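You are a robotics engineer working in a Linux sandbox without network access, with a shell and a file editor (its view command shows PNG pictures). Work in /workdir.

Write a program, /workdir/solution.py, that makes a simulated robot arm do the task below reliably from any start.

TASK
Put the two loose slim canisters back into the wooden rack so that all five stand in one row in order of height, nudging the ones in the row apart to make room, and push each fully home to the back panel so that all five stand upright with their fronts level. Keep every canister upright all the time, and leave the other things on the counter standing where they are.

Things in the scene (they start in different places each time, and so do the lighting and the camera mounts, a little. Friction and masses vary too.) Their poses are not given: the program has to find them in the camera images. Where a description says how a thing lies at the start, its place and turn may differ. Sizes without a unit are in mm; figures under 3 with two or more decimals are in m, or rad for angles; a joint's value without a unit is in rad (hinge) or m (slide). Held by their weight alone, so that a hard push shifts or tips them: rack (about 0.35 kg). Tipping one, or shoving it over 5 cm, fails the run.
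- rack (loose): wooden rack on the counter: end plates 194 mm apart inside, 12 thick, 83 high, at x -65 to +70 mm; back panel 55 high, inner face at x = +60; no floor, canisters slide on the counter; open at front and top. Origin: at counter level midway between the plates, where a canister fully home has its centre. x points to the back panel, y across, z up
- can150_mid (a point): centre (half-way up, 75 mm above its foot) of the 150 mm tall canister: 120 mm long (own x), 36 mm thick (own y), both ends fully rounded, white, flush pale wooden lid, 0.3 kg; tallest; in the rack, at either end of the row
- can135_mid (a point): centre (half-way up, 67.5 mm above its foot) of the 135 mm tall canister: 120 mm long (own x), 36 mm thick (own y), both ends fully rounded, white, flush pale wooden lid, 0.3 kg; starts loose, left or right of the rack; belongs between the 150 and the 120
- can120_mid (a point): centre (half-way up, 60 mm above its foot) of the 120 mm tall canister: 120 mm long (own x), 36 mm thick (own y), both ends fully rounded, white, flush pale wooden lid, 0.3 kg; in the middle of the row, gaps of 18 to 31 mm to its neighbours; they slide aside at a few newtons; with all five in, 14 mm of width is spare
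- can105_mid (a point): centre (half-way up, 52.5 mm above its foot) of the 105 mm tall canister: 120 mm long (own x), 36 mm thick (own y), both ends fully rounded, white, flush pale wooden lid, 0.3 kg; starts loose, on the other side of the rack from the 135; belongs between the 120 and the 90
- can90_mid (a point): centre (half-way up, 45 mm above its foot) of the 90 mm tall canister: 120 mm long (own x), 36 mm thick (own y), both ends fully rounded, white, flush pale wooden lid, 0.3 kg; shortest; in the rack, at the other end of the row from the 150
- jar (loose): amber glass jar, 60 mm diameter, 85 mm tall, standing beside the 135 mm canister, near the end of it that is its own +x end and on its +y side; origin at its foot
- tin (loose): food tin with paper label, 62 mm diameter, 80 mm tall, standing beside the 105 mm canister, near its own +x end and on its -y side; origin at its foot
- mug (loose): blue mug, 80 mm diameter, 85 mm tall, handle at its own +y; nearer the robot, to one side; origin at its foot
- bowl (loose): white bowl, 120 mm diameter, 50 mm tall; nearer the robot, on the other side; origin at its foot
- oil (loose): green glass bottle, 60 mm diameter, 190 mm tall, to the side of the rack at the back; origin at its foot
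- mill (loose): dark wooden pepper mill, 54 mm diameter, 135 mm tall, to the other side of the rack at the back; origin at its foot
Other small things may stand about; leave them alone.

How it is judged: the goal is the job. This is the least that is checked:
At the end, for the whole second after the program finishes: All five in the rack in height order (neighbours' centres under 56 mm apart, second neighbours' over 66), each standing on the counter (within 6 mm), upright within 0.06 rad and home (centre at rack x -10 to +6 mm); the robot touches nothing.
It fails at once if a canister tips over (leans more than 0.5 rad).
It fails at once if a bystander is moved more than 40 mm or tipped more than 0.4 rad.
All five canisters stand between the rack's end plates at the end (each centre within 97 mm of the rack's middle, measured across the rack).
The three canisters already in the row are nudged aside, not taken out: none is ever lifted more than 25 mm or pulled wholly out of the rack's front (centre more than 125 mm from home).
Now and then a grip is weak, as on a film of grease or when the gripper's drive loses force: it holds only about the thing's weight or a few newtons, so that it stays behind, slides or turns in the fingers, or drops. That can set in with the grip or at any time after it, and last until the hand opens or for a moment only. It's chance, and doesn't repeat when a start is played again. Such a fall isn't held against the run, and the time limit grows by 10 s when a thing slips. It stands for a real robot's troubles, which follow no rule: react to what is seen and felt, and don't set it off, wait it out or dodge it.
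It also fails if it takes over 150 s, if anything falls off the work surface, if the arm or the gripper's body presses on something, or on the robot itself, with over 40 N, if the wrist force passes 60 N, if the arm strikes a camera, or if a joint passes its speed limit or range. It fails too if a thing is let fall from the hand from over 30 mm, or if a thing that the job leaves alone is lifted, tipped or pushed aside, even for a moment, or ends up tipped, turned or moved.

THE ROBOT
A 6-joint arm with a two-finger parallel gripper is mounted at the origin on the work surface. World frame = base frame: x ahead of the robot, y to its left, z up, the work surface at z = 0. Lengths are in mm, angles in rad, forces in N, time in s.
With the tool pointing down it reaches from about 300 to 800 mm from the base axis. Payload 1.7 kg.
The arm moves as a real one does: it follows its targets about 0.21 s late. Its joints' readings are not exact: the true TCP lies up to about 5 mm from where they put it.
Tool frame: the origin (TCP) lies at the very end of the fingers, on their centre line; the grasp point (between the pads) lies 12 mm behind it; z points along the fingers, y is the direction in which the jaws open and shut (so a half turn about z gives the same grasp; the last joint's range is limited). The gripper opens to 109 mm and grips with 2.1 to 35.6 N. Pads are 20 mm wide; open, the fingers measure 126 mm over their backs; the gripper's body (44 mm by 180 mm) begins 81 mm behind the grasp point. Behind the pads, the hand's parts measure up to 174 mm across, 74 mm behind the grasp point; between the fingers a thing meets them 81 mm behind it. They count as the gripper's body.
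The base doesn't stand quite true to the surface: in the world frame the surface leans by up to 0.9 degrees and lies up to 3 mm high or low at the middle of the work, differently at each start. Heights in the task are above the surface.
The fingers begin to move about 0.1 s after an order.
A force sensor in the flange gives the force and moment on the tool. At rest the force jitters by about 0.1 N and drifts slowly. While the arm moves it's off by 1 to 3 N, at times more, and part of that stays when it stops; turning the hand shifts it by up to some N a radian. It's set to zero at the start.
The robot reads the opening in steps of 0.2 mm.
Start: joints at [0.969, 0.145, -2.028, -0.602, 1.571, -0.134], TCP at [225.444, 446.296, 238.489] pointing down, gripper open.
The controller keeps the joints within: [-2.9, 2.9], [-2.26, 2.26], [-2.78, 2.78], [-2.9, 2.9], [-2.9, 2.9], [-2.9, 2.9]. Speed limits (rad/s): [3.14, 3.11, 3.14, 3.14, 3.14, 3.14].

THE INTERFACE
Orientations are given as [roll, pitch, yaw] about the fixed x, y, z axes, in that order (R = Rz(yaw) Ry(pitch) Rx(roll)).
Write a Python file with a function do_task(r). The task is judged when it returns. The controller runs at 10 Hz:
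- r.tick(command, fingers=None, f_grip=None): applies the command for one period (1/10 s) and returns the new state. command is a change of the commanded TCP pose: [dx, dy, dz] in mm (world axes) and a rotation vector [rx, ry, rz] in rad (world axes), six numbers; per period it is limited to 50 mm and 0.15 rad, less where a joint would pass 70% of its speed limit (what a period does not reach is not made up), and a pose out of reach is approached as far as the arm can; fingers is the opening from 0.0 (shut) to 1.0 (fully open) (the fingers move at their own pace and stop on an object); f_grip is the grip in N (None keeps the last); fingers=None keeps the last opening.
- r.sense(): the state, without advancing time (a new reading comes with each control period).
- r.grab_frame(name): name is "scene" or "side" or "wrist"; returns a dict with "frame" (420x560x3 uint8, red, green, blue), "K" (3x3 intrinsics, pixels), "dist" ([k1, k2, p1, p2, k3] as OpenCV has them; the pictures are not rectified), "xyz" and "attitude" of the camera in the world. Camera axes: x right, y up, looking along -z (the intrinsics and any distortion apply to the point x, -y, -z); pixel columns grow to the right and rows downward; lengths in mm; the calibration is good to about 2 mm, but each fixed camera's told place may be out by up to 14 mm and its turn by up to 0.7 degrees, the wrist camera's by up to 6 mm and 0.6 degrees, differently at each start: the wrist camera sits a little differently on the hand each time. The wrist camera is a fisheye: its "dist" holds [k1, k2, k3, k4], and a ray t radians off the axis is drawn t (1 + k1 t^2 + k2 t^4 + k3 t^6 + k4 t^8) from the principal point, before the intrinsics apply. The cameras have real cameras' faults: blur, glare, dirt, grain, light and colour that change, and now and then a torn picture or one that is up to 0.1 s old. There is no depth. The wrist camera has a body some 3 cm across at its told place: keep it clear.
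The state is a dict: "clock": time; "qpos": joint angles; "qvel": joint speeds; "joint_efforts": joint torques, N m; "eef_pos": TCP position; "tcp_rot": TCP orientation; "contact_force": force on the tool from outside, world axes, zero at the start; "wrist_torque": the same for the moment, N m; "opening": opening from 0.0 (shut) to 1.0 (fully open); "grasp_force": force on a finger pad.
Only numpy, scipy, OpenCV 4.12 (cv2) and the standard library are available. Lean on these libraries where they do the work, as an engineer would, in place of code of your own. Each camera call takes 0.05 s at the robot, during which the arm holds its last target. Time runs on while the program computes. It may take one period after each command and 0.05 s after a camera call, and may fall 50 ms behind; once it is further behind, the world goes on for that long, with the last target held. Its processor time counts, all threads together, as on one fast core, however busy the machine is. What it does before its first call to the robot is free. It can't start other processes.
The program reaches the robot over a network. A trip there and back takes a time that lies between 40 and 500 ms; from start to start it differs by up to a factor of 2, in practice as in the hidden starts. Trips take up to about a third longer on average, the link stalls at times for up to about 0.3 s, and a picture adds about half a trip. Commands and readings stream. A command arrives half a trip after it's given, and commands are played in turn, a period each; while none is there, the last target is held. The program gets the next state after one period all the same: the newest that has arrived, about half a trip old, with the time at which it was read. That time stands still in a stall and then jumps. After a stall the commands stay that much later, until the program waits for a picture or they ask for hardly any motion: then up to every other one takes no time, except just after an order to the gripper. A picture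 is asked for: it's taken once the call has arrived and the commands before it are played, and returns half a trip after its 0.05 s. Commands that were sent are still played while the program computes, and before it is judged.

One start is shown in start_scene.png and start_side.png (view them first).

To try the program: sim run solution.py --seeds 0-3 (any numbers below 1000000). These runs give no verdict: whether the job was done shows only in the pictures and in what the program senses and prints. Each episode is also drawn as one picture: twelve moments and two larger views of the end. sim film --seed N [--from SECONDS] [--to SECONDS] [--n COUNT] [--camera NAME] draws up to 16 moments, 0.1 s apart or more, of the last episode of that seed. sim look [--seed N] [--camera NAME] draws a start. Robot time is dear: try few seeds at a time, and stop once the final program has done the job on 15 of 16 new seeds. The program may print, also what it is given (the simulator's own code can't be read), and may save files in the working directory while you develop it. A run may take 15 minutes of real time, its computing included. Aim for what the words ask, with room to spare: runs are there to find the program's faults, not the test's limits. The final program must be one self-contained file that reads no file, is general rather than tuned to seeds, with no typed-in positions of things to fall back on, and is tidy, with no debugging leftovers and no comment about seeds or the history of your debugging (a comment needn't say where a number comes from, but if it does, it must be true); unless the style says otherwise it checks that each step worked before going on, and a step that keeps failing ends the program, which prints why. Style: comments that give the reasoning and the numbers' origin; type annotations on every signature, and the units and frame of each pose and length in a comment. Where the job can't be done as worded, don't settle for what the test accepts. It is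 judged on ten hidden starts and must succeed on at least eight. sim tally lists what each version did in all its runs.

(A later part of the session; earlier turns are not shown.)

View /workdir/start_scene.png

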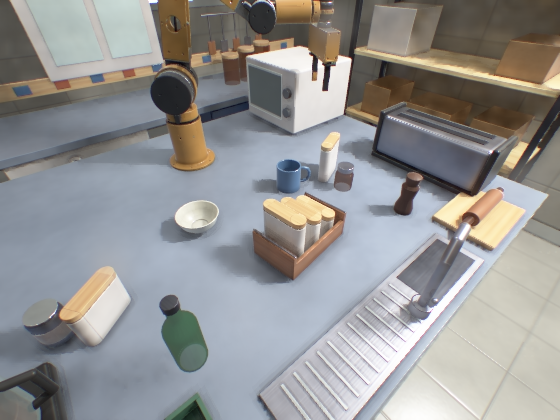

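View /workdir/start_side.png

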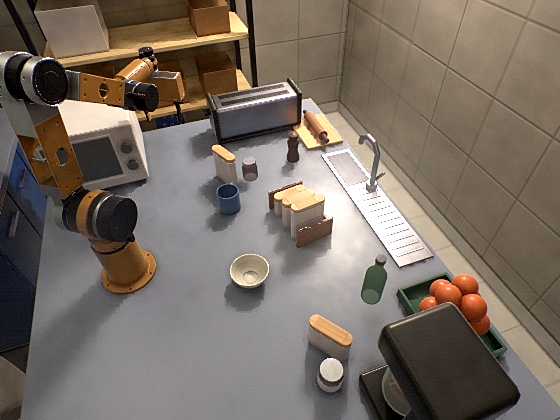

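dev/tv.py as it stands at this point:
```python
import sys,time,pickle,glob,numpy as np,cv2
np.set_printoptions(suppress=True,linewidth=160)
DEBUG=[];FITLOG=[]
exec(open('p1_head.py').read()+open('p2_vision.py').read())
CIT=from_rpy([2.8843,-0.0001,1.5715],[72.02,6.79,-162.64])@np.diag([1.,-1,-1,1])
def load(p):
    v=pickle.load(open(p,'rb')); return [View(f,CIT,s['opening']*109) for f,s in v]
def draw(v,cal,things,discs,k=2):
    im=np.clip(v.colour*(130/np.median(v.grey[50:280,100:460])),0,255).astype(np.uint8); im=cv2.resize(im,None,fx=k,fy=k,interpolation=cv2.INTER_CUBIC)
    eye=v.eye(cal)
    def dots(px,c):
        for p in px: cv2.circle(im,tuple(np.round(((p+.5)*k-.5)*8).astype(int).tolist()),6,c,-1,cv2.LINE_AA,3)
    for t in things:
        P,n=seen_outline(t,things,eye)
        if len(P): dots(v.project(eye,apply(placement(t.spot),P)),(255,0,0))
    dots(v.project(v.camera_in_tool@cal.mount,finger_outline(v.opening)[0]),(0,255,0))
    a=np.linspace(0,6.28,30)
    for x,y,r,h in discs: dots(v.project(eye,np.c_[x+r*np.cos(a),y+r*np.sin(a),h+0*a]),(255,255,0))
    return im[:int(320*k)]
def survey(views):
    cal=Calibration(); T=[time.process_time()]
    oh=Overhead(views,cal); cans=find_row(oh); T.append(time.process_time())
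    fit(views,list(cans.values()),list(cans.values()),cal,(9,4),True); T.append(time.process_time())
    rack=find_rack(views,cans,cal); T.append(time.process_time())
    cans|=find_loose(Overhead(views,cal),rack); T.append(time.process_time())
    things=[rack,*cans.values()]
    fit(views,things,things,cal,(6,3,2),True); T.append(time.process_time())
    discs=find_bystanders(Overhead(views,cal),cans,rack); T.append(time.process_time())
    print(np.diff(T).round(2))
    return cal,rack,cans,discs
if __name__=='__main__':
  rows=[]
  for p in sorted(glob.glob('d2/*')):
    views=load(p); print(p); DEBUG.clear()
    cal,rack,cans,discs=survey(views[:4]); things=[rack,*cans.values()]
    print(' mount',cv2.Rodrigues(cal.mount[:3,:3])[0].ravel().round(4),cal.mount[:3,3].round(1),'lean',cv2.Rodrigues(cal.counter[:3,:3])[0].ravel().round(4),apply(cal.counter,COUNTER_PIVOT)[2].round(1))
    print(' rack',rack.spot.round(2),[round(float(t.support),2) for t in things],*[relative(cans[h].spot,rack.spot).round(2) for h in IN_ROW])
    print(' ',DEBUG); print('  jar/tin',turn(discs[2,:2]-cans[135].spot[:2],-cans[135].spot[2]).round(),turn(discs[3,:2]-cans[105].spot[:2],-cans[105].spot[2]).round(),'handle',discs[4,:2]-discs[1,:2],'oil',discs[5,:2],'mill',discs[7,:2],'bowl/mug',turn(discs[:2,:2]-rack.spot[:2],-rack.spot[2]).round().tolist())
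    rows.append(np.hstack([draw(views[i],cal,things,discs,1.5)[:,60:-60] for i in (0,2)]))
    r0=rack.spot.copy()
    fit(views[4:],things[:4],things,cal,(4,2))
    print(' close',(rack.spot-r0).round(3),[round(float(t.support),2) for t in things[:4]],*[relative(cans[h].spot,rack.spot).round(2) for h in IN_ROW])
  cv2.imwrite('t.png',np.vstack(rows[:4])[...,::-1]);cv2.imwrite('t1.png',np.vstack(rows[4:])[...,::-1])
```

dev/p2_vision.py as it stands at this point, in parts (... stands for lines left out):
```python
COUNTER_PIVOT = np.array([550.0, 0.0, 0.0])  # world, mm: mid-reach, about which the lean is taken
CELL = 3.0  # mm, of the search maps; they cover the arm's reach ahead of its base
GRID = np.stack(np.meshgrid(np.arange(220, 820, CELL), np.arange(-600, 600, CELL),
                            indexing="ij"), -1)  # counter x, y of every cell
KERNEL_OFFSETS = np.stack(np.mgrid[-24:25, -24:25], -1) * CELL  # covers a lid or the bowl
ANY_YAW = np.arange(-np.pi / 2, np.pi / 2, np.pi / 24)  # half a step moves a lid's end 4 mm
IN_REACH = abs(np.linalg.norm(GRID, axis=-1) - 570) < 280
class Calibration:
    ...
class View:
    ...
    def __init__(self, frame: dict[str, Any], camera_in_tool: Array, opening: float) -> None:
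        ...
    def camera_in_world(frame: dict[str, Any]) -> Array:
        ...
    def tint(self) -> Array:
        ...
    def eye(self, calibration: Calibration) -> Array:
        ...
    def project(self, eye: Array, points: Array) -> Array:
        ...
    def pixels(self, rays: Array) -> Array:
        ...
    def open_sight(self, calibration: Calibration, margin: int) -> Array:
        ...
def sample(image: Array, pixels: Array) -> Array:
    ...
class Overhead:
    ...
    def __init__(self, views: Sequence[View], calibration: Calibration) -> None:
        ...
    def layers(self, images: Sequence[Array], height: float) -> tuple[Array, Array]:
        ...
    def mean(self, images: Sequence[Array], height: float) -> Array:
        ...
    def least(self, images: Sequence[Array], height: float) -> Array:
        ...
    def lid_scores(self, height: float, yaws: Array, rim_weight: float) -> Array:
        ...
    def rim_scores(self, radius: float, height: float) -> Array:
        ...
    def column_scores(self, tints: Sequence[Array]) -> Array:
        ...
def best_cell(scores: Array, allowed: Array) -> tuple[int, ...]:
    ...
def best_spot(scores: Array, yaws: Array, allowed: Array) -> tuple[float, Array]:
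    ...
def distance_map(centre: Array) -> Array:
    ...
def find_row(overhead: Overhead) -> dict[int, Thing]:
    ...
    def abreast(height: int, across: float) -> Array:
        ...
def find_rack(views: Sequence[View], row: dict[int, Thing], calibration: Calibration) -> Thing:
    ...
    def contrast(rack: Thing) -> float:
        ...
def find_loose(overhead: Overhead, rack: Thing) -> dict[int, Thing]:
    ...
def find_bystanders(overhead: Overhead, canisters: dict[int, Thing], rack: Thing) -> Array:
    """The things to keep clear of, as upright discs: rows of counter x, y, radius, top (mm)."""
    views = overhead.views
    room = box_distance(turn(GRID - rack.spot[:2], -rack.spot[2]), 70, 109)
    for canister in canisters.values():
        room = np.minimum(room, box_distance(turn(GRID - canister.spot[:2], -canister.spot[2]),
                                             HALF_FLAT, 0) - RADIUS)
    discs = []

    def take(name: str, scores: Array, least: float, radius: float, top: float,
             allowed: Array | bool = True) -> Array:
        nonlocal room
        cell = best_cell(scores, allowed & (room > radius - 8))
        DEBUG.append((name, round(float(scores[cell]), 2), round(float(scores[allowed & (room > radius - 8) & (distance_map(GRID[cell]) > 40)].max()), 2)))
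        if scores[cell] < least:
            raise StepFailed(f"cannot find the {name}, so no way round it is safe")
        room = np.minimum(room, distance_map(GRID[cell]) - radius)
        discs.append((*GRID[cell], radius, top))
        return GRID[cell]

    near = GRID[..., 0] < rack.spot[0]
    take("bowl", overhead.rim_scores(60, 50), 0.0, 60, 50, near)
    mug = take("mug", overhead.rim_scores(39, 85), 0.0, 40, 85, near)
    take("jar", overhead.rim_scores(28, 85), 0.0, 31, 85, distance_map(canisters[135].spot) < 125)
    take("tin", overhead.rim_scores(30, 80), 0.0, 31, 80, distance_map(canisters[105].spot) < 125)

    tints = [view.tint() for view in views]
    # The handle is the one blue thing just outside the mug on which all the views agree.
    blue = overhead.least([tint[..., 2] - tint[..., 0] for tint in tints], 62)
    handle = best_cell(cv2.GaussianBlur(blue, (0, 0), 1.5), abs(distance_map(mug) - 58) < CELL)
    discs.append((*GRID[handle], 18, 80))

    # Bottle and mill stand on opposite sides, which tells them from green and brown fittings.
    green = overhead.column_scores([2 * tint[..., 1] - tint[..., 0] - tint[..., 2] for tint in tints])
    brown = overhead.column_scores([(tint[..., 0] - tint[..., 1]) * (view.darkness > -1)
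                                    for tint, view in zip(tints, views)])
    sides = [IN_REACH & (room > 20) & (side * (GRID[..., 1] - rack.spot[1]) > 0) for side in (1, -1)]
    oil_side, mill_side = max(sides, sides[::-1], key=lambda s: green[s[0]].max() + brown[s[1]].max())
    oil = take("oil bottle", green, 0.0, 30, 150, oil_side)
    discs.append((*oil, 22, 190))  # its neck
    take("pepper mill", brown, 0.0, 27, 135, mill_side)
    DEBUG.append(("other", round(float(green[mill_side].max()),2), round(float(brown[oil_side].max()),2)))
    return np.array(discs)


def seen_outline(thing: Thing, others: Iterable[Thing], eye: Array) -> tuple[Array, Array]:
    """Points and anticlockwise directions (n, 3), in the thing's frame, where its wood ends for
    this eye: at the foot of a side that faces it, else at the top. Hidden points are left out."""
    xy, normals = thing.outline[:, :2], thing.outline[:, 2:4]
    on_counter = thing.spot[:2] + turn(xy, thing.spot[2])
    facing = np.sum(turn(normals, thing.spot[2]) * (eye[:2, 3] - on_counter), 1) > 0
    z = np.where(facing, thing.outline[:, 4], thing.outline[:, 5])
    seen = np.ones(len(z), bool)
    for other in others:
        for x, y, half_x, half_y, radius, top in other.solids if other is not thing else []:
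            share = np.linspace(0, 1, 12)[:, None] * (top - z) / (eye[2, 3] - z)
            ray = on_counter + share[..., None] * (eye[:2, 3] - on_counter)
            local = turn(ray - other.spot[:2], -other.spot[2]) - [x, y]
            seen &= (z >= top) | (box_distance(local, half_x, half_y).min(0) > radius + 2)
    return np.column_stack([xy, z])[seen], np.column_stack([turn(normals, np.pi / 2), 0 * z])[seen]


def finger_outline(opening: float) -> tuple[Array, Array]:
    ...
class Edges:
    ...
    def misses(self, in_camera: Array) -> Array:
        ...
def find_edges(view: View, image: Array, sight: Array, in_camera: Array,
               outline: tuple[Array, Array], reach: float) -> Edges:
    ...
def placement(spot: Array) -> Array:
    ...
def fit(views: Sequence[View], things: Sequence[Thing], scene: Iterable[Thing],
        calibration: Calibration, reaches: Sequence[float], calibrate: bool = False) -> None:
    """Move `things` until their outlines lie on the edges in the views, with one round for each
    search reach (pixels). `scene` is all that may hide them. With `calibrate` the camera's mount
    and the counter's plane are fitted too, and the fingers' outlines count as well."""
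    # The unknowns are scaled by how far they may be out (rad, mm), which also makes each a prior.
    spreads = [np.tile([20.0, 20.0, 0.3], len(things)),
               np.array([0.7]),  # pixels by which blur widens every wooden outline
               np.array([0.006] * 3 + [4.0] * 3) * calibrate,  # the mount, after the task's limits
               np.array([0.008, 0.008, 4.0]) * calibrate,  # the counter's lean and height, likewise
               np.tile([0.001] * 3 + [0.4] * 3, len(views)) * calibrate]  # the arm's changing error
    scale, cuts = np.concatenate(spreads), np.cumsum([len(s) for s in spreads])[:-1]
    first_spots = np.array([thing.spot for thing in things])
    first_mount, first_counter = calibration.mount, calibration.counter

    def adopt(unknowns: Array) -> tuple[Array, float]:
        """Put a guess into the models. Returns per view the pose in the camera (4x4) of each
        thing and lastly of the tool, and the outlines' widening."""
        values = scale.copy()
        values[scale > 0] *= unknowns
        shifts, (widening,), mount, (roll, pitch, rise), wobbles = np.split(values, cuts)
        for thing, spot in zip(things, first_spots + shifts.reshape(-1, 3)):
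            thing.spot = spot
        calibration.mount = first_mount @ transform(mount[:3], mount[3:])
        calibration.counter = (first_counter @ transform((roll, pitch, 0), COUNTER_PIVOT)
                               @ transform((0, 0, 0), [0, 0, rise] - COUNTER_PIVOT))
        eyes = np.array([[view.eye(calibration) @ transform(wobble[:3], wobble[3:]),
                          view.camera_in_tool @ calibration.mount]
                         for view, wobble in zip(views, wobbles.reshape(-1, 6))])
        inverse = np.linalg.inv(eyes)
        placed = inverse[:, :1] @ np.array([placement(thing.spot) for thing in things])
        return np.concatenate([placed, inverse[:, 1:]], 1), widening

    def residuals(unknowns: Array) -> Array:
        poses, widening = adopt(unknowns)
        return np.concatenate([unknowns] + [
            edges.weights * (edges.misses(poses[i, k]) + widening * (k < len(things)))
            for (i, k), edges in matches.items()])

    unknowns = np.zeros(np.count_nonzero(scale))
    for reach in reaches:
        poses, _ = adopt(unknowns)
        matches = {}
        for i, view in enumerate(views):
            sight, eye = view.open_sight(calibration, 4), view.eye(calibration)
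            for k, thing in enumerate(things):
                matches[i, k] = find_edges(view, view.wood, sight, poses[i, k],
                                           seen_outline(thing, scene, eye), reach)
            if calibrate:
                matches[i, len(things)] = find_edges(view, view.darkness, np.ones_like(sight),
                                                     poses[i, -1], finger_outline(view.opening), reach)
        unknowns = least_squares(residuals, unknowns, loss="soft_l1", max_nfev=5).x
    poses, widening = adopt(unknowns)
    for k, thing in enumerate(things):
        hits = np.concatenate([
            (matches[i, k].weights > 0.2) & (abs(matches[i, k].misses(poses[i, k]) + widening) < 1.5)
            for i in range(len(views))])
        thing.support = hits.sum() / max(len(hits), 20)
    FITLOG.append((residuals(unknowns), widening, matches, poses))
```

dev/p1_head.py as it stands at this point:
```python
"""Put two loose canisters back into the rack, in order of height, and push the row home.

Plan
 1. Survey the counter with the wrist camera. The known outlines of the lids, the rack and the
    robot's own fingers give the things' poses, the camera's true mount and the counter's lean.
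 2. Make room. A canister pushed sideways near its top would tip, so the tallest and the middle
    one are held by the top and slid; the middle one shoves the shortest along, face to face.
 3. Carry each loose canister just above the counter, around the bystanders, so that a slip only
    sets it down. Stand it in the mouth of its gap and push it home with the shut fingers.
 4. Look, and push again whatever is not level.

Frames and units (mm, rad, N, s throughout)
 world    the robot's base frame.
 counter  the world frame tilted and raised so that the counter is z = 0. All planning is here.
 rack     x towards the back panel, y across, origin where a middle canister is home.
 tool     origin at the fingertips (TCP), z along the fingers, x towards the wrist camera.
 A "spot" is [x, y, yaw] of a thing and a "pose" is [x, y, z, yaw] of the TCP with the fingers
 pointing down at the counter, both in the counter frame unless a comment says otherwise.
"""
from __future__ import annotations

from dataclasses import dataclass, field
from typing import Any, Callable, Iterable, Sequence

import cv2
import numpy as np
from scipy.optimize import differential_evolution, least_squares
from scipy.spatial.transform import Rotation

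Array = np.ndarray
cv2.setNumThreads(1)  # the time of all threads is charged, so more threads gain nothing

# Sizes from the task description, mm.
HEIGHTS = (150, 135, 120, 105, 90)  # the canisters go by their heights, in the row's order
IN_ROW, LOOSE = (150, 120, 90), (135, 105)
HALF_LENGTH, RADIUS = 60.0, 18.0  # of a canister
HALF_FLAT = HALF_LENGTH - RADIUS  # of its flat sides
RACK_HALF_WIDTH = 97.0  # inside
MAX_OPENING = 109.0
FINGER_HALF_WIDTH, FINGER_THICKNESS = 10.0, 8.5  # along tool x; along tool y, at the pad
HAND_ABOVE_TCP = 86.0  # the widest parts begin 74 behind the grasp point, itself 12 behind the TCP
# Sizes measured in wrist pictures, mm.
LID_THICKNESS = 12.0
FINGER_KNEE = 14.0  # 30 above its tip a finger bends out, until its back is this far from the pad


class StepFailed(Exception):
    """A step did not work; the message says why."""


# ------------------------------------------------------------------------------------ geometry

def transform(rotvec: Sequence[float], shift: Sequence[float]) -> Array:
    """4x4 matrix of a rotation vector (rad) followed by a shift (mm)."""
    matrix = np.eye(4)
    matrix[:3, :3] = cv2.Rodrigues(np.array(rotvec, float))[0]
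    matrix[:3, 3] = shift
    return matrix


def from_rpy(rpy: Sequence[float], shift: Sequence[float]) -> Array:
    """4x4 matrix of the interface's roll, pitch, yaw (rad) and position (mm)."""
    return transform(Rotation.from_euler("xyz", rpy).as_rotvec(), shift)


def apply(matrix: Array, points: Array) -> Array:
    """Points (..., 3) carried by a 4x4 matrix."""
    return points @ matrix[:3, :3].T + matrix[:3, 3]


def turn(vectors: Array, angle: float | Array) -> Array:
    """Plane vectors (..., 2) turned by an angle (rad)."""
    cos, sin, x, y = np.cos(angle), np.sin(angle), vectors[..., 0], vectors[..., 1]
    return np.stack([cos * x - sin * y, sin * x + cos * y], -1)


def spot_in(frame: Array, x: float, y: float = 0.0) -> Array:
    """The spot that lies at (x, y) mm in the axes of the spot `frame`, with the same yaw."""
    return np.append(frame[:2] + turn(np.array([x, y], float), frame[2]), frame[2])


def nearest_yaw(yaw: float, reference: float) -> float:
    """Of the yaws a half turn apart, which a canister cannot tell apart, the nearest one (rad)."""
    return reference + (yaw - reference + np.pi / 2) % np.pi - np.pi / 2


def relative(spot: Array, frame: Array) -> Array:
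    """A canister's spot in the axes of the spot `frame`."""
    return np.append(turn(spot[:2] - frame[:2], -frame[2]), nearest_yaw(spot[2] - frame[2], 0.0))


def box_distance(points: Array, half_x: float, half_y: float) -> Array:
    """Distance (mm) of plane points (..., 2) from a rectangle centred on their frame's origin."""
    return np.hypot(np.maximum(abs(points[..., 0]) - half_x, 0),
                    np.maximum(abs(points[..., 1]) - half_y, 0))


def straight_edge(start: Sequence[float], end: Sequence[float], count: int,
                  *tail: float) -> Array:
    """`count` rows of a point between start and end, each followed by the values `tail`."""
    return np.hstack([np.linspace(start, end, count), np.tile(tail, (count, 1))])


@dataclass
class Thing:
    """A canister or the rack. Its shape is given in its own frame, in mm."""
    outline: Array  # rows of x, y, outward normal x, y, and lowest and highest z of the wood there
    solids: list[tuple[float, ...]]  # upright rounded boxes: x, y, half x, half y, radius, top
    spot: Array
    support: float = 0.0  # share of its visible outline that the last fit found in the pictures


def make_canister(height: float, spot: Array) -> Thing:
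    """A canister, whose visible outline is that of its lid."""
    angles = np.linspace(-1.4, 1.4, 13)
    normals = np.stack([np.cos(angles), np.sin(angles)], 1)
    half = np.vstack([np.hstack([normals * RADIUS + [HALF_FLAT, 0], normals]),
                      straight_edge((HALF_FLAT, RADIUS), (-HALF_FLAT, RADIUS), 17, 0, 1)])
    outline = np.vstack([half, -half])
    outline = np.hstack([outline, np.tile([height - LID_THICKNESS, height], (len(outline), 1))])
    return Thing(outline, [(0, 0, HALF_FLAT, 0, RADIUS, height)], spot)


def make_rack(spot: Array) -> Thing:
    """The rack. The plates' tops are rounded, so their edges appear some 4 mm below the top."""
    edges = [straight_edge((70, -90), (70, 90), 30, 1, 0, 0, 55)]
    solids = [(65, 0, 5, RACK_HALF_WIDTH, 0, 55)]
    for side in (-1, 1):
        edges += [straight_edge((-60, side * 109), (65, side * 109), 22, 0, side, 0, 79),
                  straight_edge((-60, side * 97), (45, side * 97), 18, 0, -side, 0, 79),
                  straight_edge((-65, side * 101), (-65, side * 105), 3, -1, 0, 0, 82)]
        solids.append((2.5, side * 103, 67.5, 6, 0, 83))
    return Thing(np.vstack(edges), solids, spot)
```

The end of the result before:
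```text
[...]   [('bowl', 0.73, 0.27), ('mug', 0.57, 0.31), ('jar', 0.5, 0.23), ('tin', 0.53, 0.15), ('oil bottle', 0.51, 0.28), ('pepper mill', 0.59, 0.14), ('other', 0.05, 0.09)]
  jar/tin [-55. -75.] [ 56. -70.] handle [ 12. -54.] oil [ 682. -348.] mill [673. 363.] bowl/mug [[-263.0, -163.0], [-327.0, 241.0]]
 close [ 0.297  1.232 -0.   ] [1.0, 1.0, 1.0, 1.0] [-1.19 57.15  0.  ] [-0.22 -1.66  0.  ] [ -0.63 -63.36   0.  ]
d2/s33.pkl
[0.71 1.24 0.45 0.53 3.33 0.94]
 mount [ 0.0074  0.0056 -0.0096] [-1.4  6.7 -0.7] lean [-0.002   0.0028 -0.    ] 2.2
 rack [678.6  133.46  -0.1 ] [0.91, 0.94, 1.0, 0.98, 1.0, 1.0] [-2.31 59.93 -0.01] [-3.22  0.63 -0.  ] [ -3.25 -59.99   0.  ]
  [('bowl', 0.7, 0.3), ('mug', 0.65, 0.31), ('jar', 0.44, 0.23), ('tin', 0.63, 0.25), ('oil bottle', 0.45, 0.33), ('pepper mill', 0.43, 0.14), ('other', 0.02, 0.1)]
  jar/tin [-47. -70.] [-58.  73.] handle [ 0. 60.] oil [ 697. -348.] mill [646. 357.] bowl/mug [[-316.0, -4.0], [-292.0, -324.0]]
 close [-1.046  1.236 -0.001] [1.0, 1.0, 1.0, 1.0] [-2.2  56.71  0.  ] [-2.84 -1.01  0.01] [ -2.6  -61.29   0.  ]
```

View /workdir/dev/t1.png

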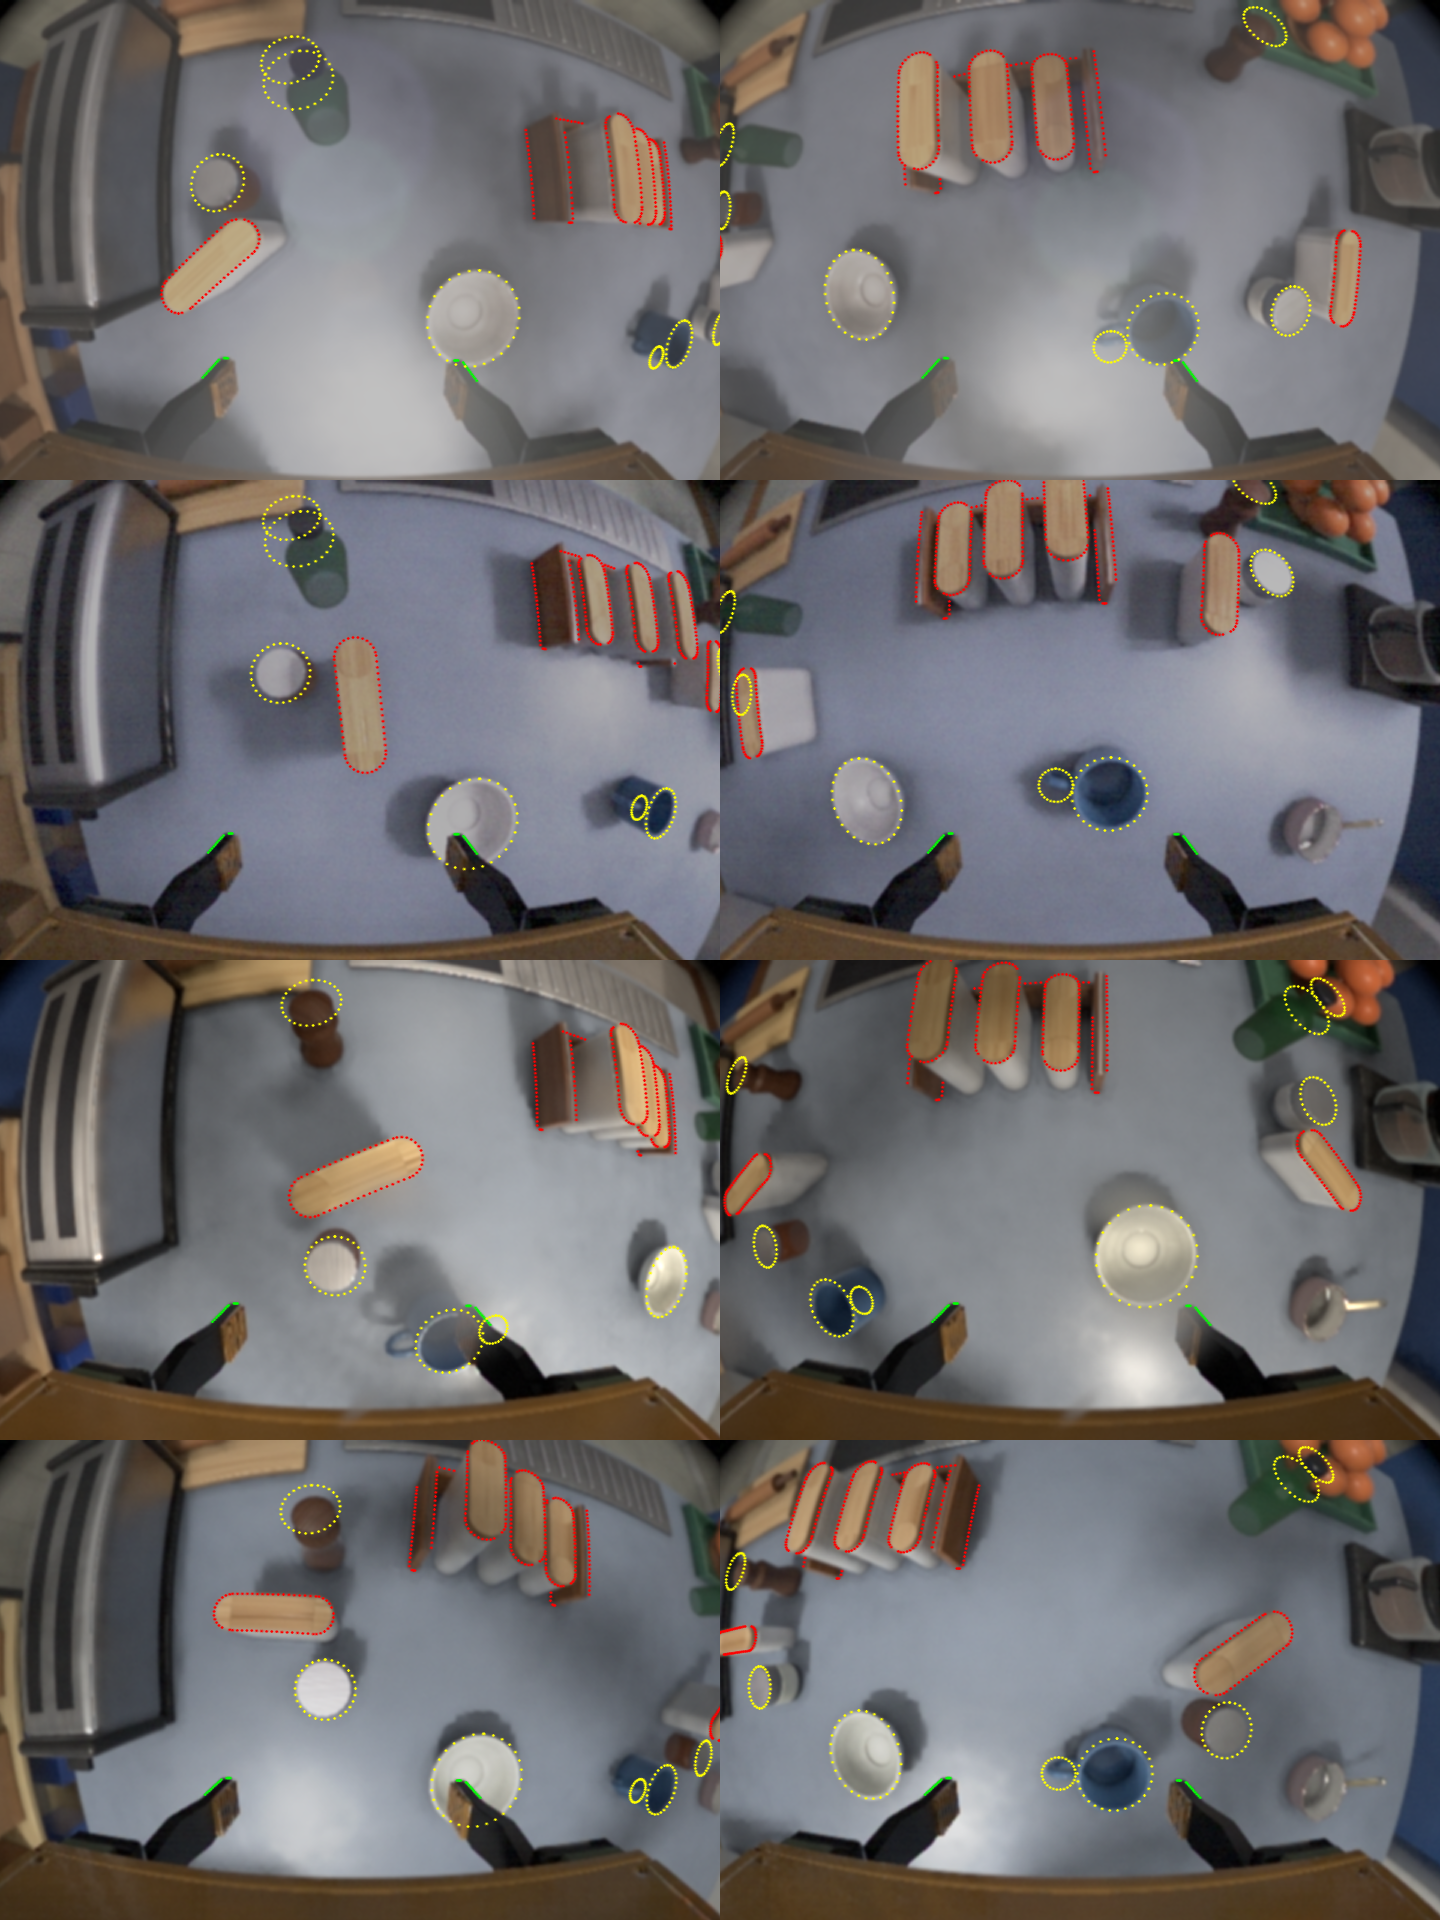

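```bash
cd /workdir/dev; python3 - <<'E'
s=open('p2_vision.py').read()
s=s.replace('''               np.array([0.008, 0.008, 4.0]) * calibrate,  # the counter's lean and height, likewise
''','''               np.array([lean, lean, 4.0]) * calibrate,  # the counter's plane, likewise
''')
s=s.replace('''    # The unknowns are scaled by how far they may be out (rad, mm), which also makes each a prior.
''','''    first_spots = np.array([thing.spot for thing in things])
    first_mount, first_counter = calibration.mount, calibration.counter
    # The unknowns are scaled by how far they may be out (rad, mm), which also makes each a prior.
    lean = 0.005 * (np.ptp(first_spots[:, 1]) > 300)  # it shows only between things far apart
''')
s=s.replace('''    scale, cuts = np.concatenate(spreads), np.cumsum([len(s) for s in spreads])[:-1]
    first_spots = np.array([thing.spot for thing in things])
    first_mount, first_counter = calibration.mount, calibration.counter
''','''    scale, cuts = np.concatenate(spreads), np.cumsum([len(s) for s in spreads])[:-1]
''')
a=s.index('    def residuals('); b=s.index('    unknowns = np.zeros(np.count')
s=s[:a]+'''    def misses(unknowns: Array) -> Array:
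        poses, widening = adopt(unknowns)
        return np.concatenate([edges.misses(poses[i, k]) + widening * (k < len(things))
                               for (i, k), edges in matches.items()])

'''+s[b:]
s=s.replace('''        unknowns = least_squares(residuals, unknowns, loss="soft_l1", max_nfev=5).x
''','''        # One linearised step, reweighted so that edges far off the outline lose their say.
        clarity = np.concatenate([edges.weights for edges in matches.values()])
        if not clarity.any():
            break
        errors, jacobian = misses(unknowns), approx_fprime(unknowns, misses, 1e-4)
        step = np.zeros_like(unknowns)
        for tolerance in np.geomspace(reach, 0.7, 5):
            weighted = jacobian.T * clarity / (1 + ((errors + jacobian @ step) / tolerance) ** 2)
            step = -np.linalg.solve(weighted @ jacobian + np.eye(len(step)),
                                    weighted @ errors + unknowns)
        unknowns = unknowns + step
''').replace("FITLOG.append((residuals(unknowns)","FITLOG.append((misses(unknowns)")
s=s.replace('''            seen &= (z >= top) | (box_distance(local, half_x, half_y).min(0) > radius + 2)
''','''            crossed = box_distance(local, half_x, half_y) < radius + 2
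            # A lower canister hides nothing, but against its lid there is no edge to see.
            seen &= ~np.where(z < top, crossed.any(0), crossed[-1] & (radius > 0))
''')
a=s.index('    # The handle is the one'); b=s.index('    # Bottle and mill')
s=s[:a]+'''    # The handle is the one narrow blue streak just outside the mug; the mug's own smear is broad.
    blue = overhead.mean([tint[..., 2] - tint[..., 0] for tint in tints], 68)
    streaks = cv2.GaussianBlur(cv2.morphologyEx(blue, cv2.MORPH_TOPHAT, np.ones((7, 7))), (0, 0), 2)
    handle = best_cell(streaks, abs(distance_map(mug) - 58) < CELL)
    DEBUG.append(("handle", round(float(streaks[handle]),3), round(float(streaks[(abs(distance_map(mug) - 58) < CELL)&(distance_map(GRID[handle])>35)].max()),3)))
    discs.append((*GRID[handle], 18, 80))

'''+s[b:]
s=s.replace('''def seen_outline(''','''def canister_discs(height: float, spot: Array) -> Array:
    """A canister as a row of discs: counter x, y, radius, top (mm)."""
    return straight_edge(spot_in(spot, -HALF_FLAT)[:2], spot_in(spot, HALF_FLAT)[:2], 6,
                         RADIUS + 1, height)


def rack_discs(spot: Array) -> Array:
    """The rack's plates and back panel as rows of discs: counter x, y, radius, top (mm)."""
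    walls = (((-59, -103), (64, -103), 83), ((-59, 103), (64, 103), 83), ((65, -90), (65, 90), 55))
    return np.vstack([straight_edge(spot_in(spot, *start)[:2], spot_in(spot, *end)[:2], 8, 9, top)
                      for start, end, top in walls])


def find_strays(overhead: Overhead, known: Array) -> Array:
    """Cells (a boolean map) where all good views show sharp edges that no known disc explains."""
    angles = np.linspace(0, 2 * np.pi, 12)
    images = []
    for view, eye in zip(overhead.views, overhead.eyes):
        logs = np.log(view.colour + 15)
        dx, dy = (cv2.Sobel(logs, -1, *order, scale=0.125) for order in ((1, 0), (0, 1)))
        edges = np.sqrt(dx * dx + dy * dy).max(2)
        for x, y, radius, top in known:
            rings = [straight_edge(centre, centre, 1, z)[0] for z in (0, top)
                     for centre in [x, y] + turn(np.array([radius + 10, 0]), angles)]
            hull = cv2.convexHull(np.round(view.project(eye, np.array(rings))).astype(np.int32))
            cv2.fillConvexPoly(edges, hull, 0)
        images.append(cv2.dilate(edges, np.ones((9, 9), np.uint8)))
    return overhead.least(images, 25)


def seen_outline(''',1)
open('p2_vision.py','w').write(s)
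s=open('p1_head.py').read()
s=s.replace("import differential_evolution, least_squares","import approx_fprime, differential_evolution")
open('p1_head.py','w').write(s)
s=open('tv.py').read()
s=s.replace("    r0=rack.spot.copy()","""    oh=Overhead(views[:4],cal); st=find_strays(oh,np.vstack([discs,rack_discs(rack.spot)]+[canister_discs(h,c.spot) for h,c in cans.items()]))
    g=np.clip(oh.mean([v.grey/v.light for v in views[:4]],25)*130,0,255); im=np.dstack([g]*3); im[st>.06]=(255,255,0); im[st>.09]=(255,0,0); maps.append(im[::-1,::-1].astype(np.uint8))
    r0=rack.spot.copy()""").replace("  rows=[]\n","  rows=[];maps=[]\n")
s+="""  cv2.imwrite('t2.png',cv2.resize(np.vstack([np.hstack(maps[i:i+2]) for i in range(0,8,2)])[...,::-1],None,fx=1.8,fy=1.8))
"""
open('tv.py','w').write(s)
E
python3 tv.py
```

View /workdir/dev/t2.png

```text
d2/s11.pkl
[0.52 0.28 0.48 0.41 0.95 1.08]
 mount [ 0.0024 -0.0113 -0.005 ] [-0.1 -3.8 -4.2] lean [-0.0017 -0.0008 -0.    ] -1.4
 rack [ 571.37 -110.24   -0.2 ] [0.81, 0.9, 0.83, 0.64, 1.0, 1.0] [-3.63 62.88 -0.01] [-0.91  0.72 -0.  ] [ -2.13 -61.54   0.01]
  [('bowl', 0.56, 0.28), ('mug', 0.62, 0.3), ('jar', 0.48, 0.14), ('tin', 0.54, 0.15), ('handle', 0.099, 0.012), ('oil bottle', 0.52, 0.26), ('pepper mill', 0.45, 0.14), ('other', 0.01, 0.04)]
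  jar/tin [49. 68.] [ 44. -72.] handle [-21.  51.] oil [ 658. -408.] mill [703. 357.] bowl/mug [[-169.0, -131.0], [-236.0, 220.0]]
 close [-0.592  0.187  0.001] [0.8, 0.96, 0.97, 0.55] [-2.24 62.32 -0.01] [ 0.18  0.37 -0.01] [ -2.64 -62.99  -0.01]
d2/s12.pkl
[0.45 0.22 0.45 0.36 0.99 0.92]
 mount [ 0.0006  0.0035 -0.0043] [-0.2  0.9  3.7] lean [-0.0032 -0.0064  0.    ] 2.3
 rack [697.15  99.61  -0.13] [0.83, 0.94, 0.97, 0.98, 1.0, 1.0] [-2.4  58.67 -0.  ] [-1.1   2.19 -0.  ] [ -3.49 -61.46   0.  ]
  [('bowl', 0.85, 0.28), ('mug', 0.72, 0.4), ('jar', 0.55, 0.3), ('tin', 0.82, 0.21), ('handle', 0.087, 0.017), ('oil bottle', 0.48, 0.26), ('pepper mill', 0.44, 0.12), ('other', 0.04, 0.09)]
  jar/tin [-55. -75.] [-43.  72.] handle [30. 51.] oil [ 730. -300.] mill [706. 384.] bowl/mug [[-338.0, 35.0], [-295.0, -304.0]]
 close [-0.811  0.571 -0.002] [0.91, 1.0, 1.0, 0.95] [-1.63 57.74  0.  ] [-0.4   1.78  0.  ] [ -2.63 -61.59   0.  ]
d2/s16.pkl
[0.44 0.2  0.46 0.36 0.76 0.94]
 mount [ 0.003  -0.0049 -0.005 ] [ 1.6 -3.6  1.6] lean [-0.0033  0.0018  0.    ] 3.4
 rack [577.46 -78.3   -0.06] [0.83, 0.91, 0.8, 0.73, 1.0, 1.0] [-1.61 57.39 -0.  ] [-2.95  2.08  0.  ] [ -3.14 -58.94   0.  ]
  [('bowl', 0.8, 0.23), ('mug', 0.69, 0.4), ('jar', 0.3, 0.12), ('tin', 0.7, 0.18), ('handle', 0.113, 0.008), ('oil bottle', 0.45, 0.3), ('pepper mill', 0.57, 0.17), ('other', 0.06, 0.05)]
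  jar/tin [48. 74.] [-51.  77.] handle [-39.  45.] oil [ 718. -357.] mill [685. 378.] bowl/mug [[-236.0, 256.0], [-159.0, -109.0]]
 close [-0.079  0.412 -0.001] [0.86, 0.93, 0.9, 0.92] [-1.26 56.83  0.  ] [-3.34  1.12 -0.  ] [ -3.3  -59.72  -0.  ]
d2/s21.pkl
[0.46 0.2  0.54 0.35 0.71 0.91]
 mount [ 0.0145 -0.0042 -0.0026] [0.2 3.9 0.4] lean [-0.0065  0.0051 -0.    ] 6.5
 rack [629.98  96.9   -0.17] [0.9, 0.99, 0.99, 0.94, 1.0, 1.0] [ -1.7  -60.7   -0.01] [-1.54  1.92 -0.01] [-1.68 63.48 -0.  ]
  [('bowl', 0.82, 0.33), ('mug', 0.51, 0.3), ('jar', 0.47, 0.23), ('tin', 0.51, 0.2), ('handle', 0.091, 0.063), ('oil bottle', 0.47, 0.22), ('pepper mill', 0.54, 0.2), ('other', 0.02, 0.11)]
  jar/tin [-47. -80.] [-46.  76.] handle [27. 54.] oil [ 667. -348.] mill [706. 381.] bowl/mug [[-243.0, 70.0], [-265.0, -342.0]]
 close [-0.961 -0.803 -0.005] [0.78, 1.0, 0.98, 0.92] [ -1.76 -60.08   0.01] [-1.87  2.57  0.01] [-2.71 64.99  0.01]
d2/s26.pkl
[0.45 0.23 0.47 0.35 0.97 0.95]
 mount [ 0.0025  0.0044 -0.0079] [ 0.3 -4.6 -0. ] lean [-0.0021  0.003   0.    ] -1.4
 rack [600.93 -33.23   0.1 ] [0.86, 0.99, 0.98, 0.89, 1.0, 1.0] [-1.27 61.11  0.  ] [-1.86 -1.21  0.  ] [ -0.51 -59.51   0.  ]
  [('bowl', 0.63, 0.22), ('mug', 0.55, 0.24), ('jar', 0.44, 0.2), ('tin', 0.42, 0.18), ('handle', 0.017, 0.01), ('oil bottle', 0.29, 0.14), ('pepper mill', 0.21, 0.05), ('other', 0.11, 0.06)]
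  jar/tin [46. 73.] [-46.  79.] handle [-18.  57.] oil [637. 363.] mill [ 718. -318.] bowl/mug [[-181.0, 220.0], [-247.0, -157.0]]
 close [-0.335  0.833 -0.   ] [0.96, 1.0, 1.0, 1.0] [-0.87 60.03  0.  ] [-1.4  -2.35  0.  ] [ -0.54 -61.03  -0.  ]
d2/s30.pkl
[0.47 0.28 0.48 0.39 0.87 1.26]
 mount [-0.0093  0.0043 -0.0009] [-0.8 -4.1 -3.5] lean [-0.0054 -0.004   0.    ] 0.9
 rack [666.14 -46.94   0.05] [0.87, 0.98, 0.98, 0.83, 1.0, 1.0] [ -1.31 -60.34   0.  ] [-2.61  0.86 -0.  ] [-1.43 63.02 -0.01]
  [('bowl', 0.81, 0.27), ('mug', 0.71, 0.4), ('jar', 0.37, 0.12), ('tin', 0.8, 0.14), ('handle', 0.086, 0.069), ('oil bottle', 0.39, 0.2), ('pepper mill', 0.44, 0.11), ('other', 0.23, 0.06)]
  jar/tin [43. 77.] [ 45. -76.] handle [15. 57.] oil [658. 363.] mill [ 742. -309.] bowl/mug [[-295.0, 226.0], [-289.0, -92.0]]
 close [-0.802  1.088 -0.003] [0.82, 0.98, 0.97, 0.9] [ -0.57 -61.99   0.01] [-2.22 -0.58  0.  ] [-1.14 61.32 -0.  ]
d2/s31.pkl
[0.52 0.24 0.51 0.4  1.06 0.97]
 mount [-0.0078 -0.0064 -0.0094] [-3.8  1.5  1.3] lean [ 0.0054 -0.0024  0.    ] 1.8
 rack [652.28 -31.32  -0.01] [0.86, 0.98, 1.0, 0.99, 1.0, 1.0] [-1.65 57.6   0.  ] [-0.57 -0.68 -0.  ] [ -1.35 -61.43   0.  ]
  [('bowl', 0.73, 0.27), ('mug', 0.58, 0.31), ('jar', 0.5, 0.23), ('tin', 0.52, 0.15), ('handle', 0.09, 0.045), ('oil bottle', 0.51, 0.28), ('pepper mill', 0.59, 0.15), ('other', 0.05, 0.09)]
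  jar/tin [-55. -74.] [ 56. -70.] handle [-21.  57.] oil [ 682. -348.] mill [673. 363.] bowl/mug [[-263.0, -163.0], [-326.0, 239.0]]
 close [ 0.331  1.154 -0.002] [1.0, 1.0, 1.0, 1.0] [-1.46 57.11  0.  ] [-0.43 -1.68  0.  ] [ -0.8  -63.42   0.  ]
d2/s33.pkl
[0.63 0.3  0.5  0.51 1.11 1.14]
 mount [ 0.0064  0.0052 -0.0097] [-1.3  6.6 -0.6] lean [-0.0016  0.0034 -0.    ] 1.9
 rack [678.3 133.6  -0.1] [0.91, 0.94, 1.0, 0.98, 1.0, 1.0] [-2.22 59.91 -0.01] [-3.21  0.74 -0.  ] [ -3.34 -59.96   0.  ]
  [('bowl', 0.7, 0.3), ('mug', 0.65, 0.31), ('jar', 0.44, 0.23), ('tin', 0.64, 0.24), ('handle', 0.076, 0.073), ('oil bottle', 0.45, 0.33), ('pepper mill', 0.43, 0.14), ('other', 0.02, 0.1)]
  jar/tin [-47. -70.] [-58.  73.] handle [ 3. 60.] oil [ 697. -348.] mill [646. 357.] bowl/mug [[-316.0, -4.0], [-291.0, -324.0]]
 close [-1.049  1.186 -0.001] [1.0, 1.0, 1.0, 1.0] [-2.06 56.87  0.  ] [-2.75 -0.93  0.01] [ -2.58 -61.23   0.  ]
```

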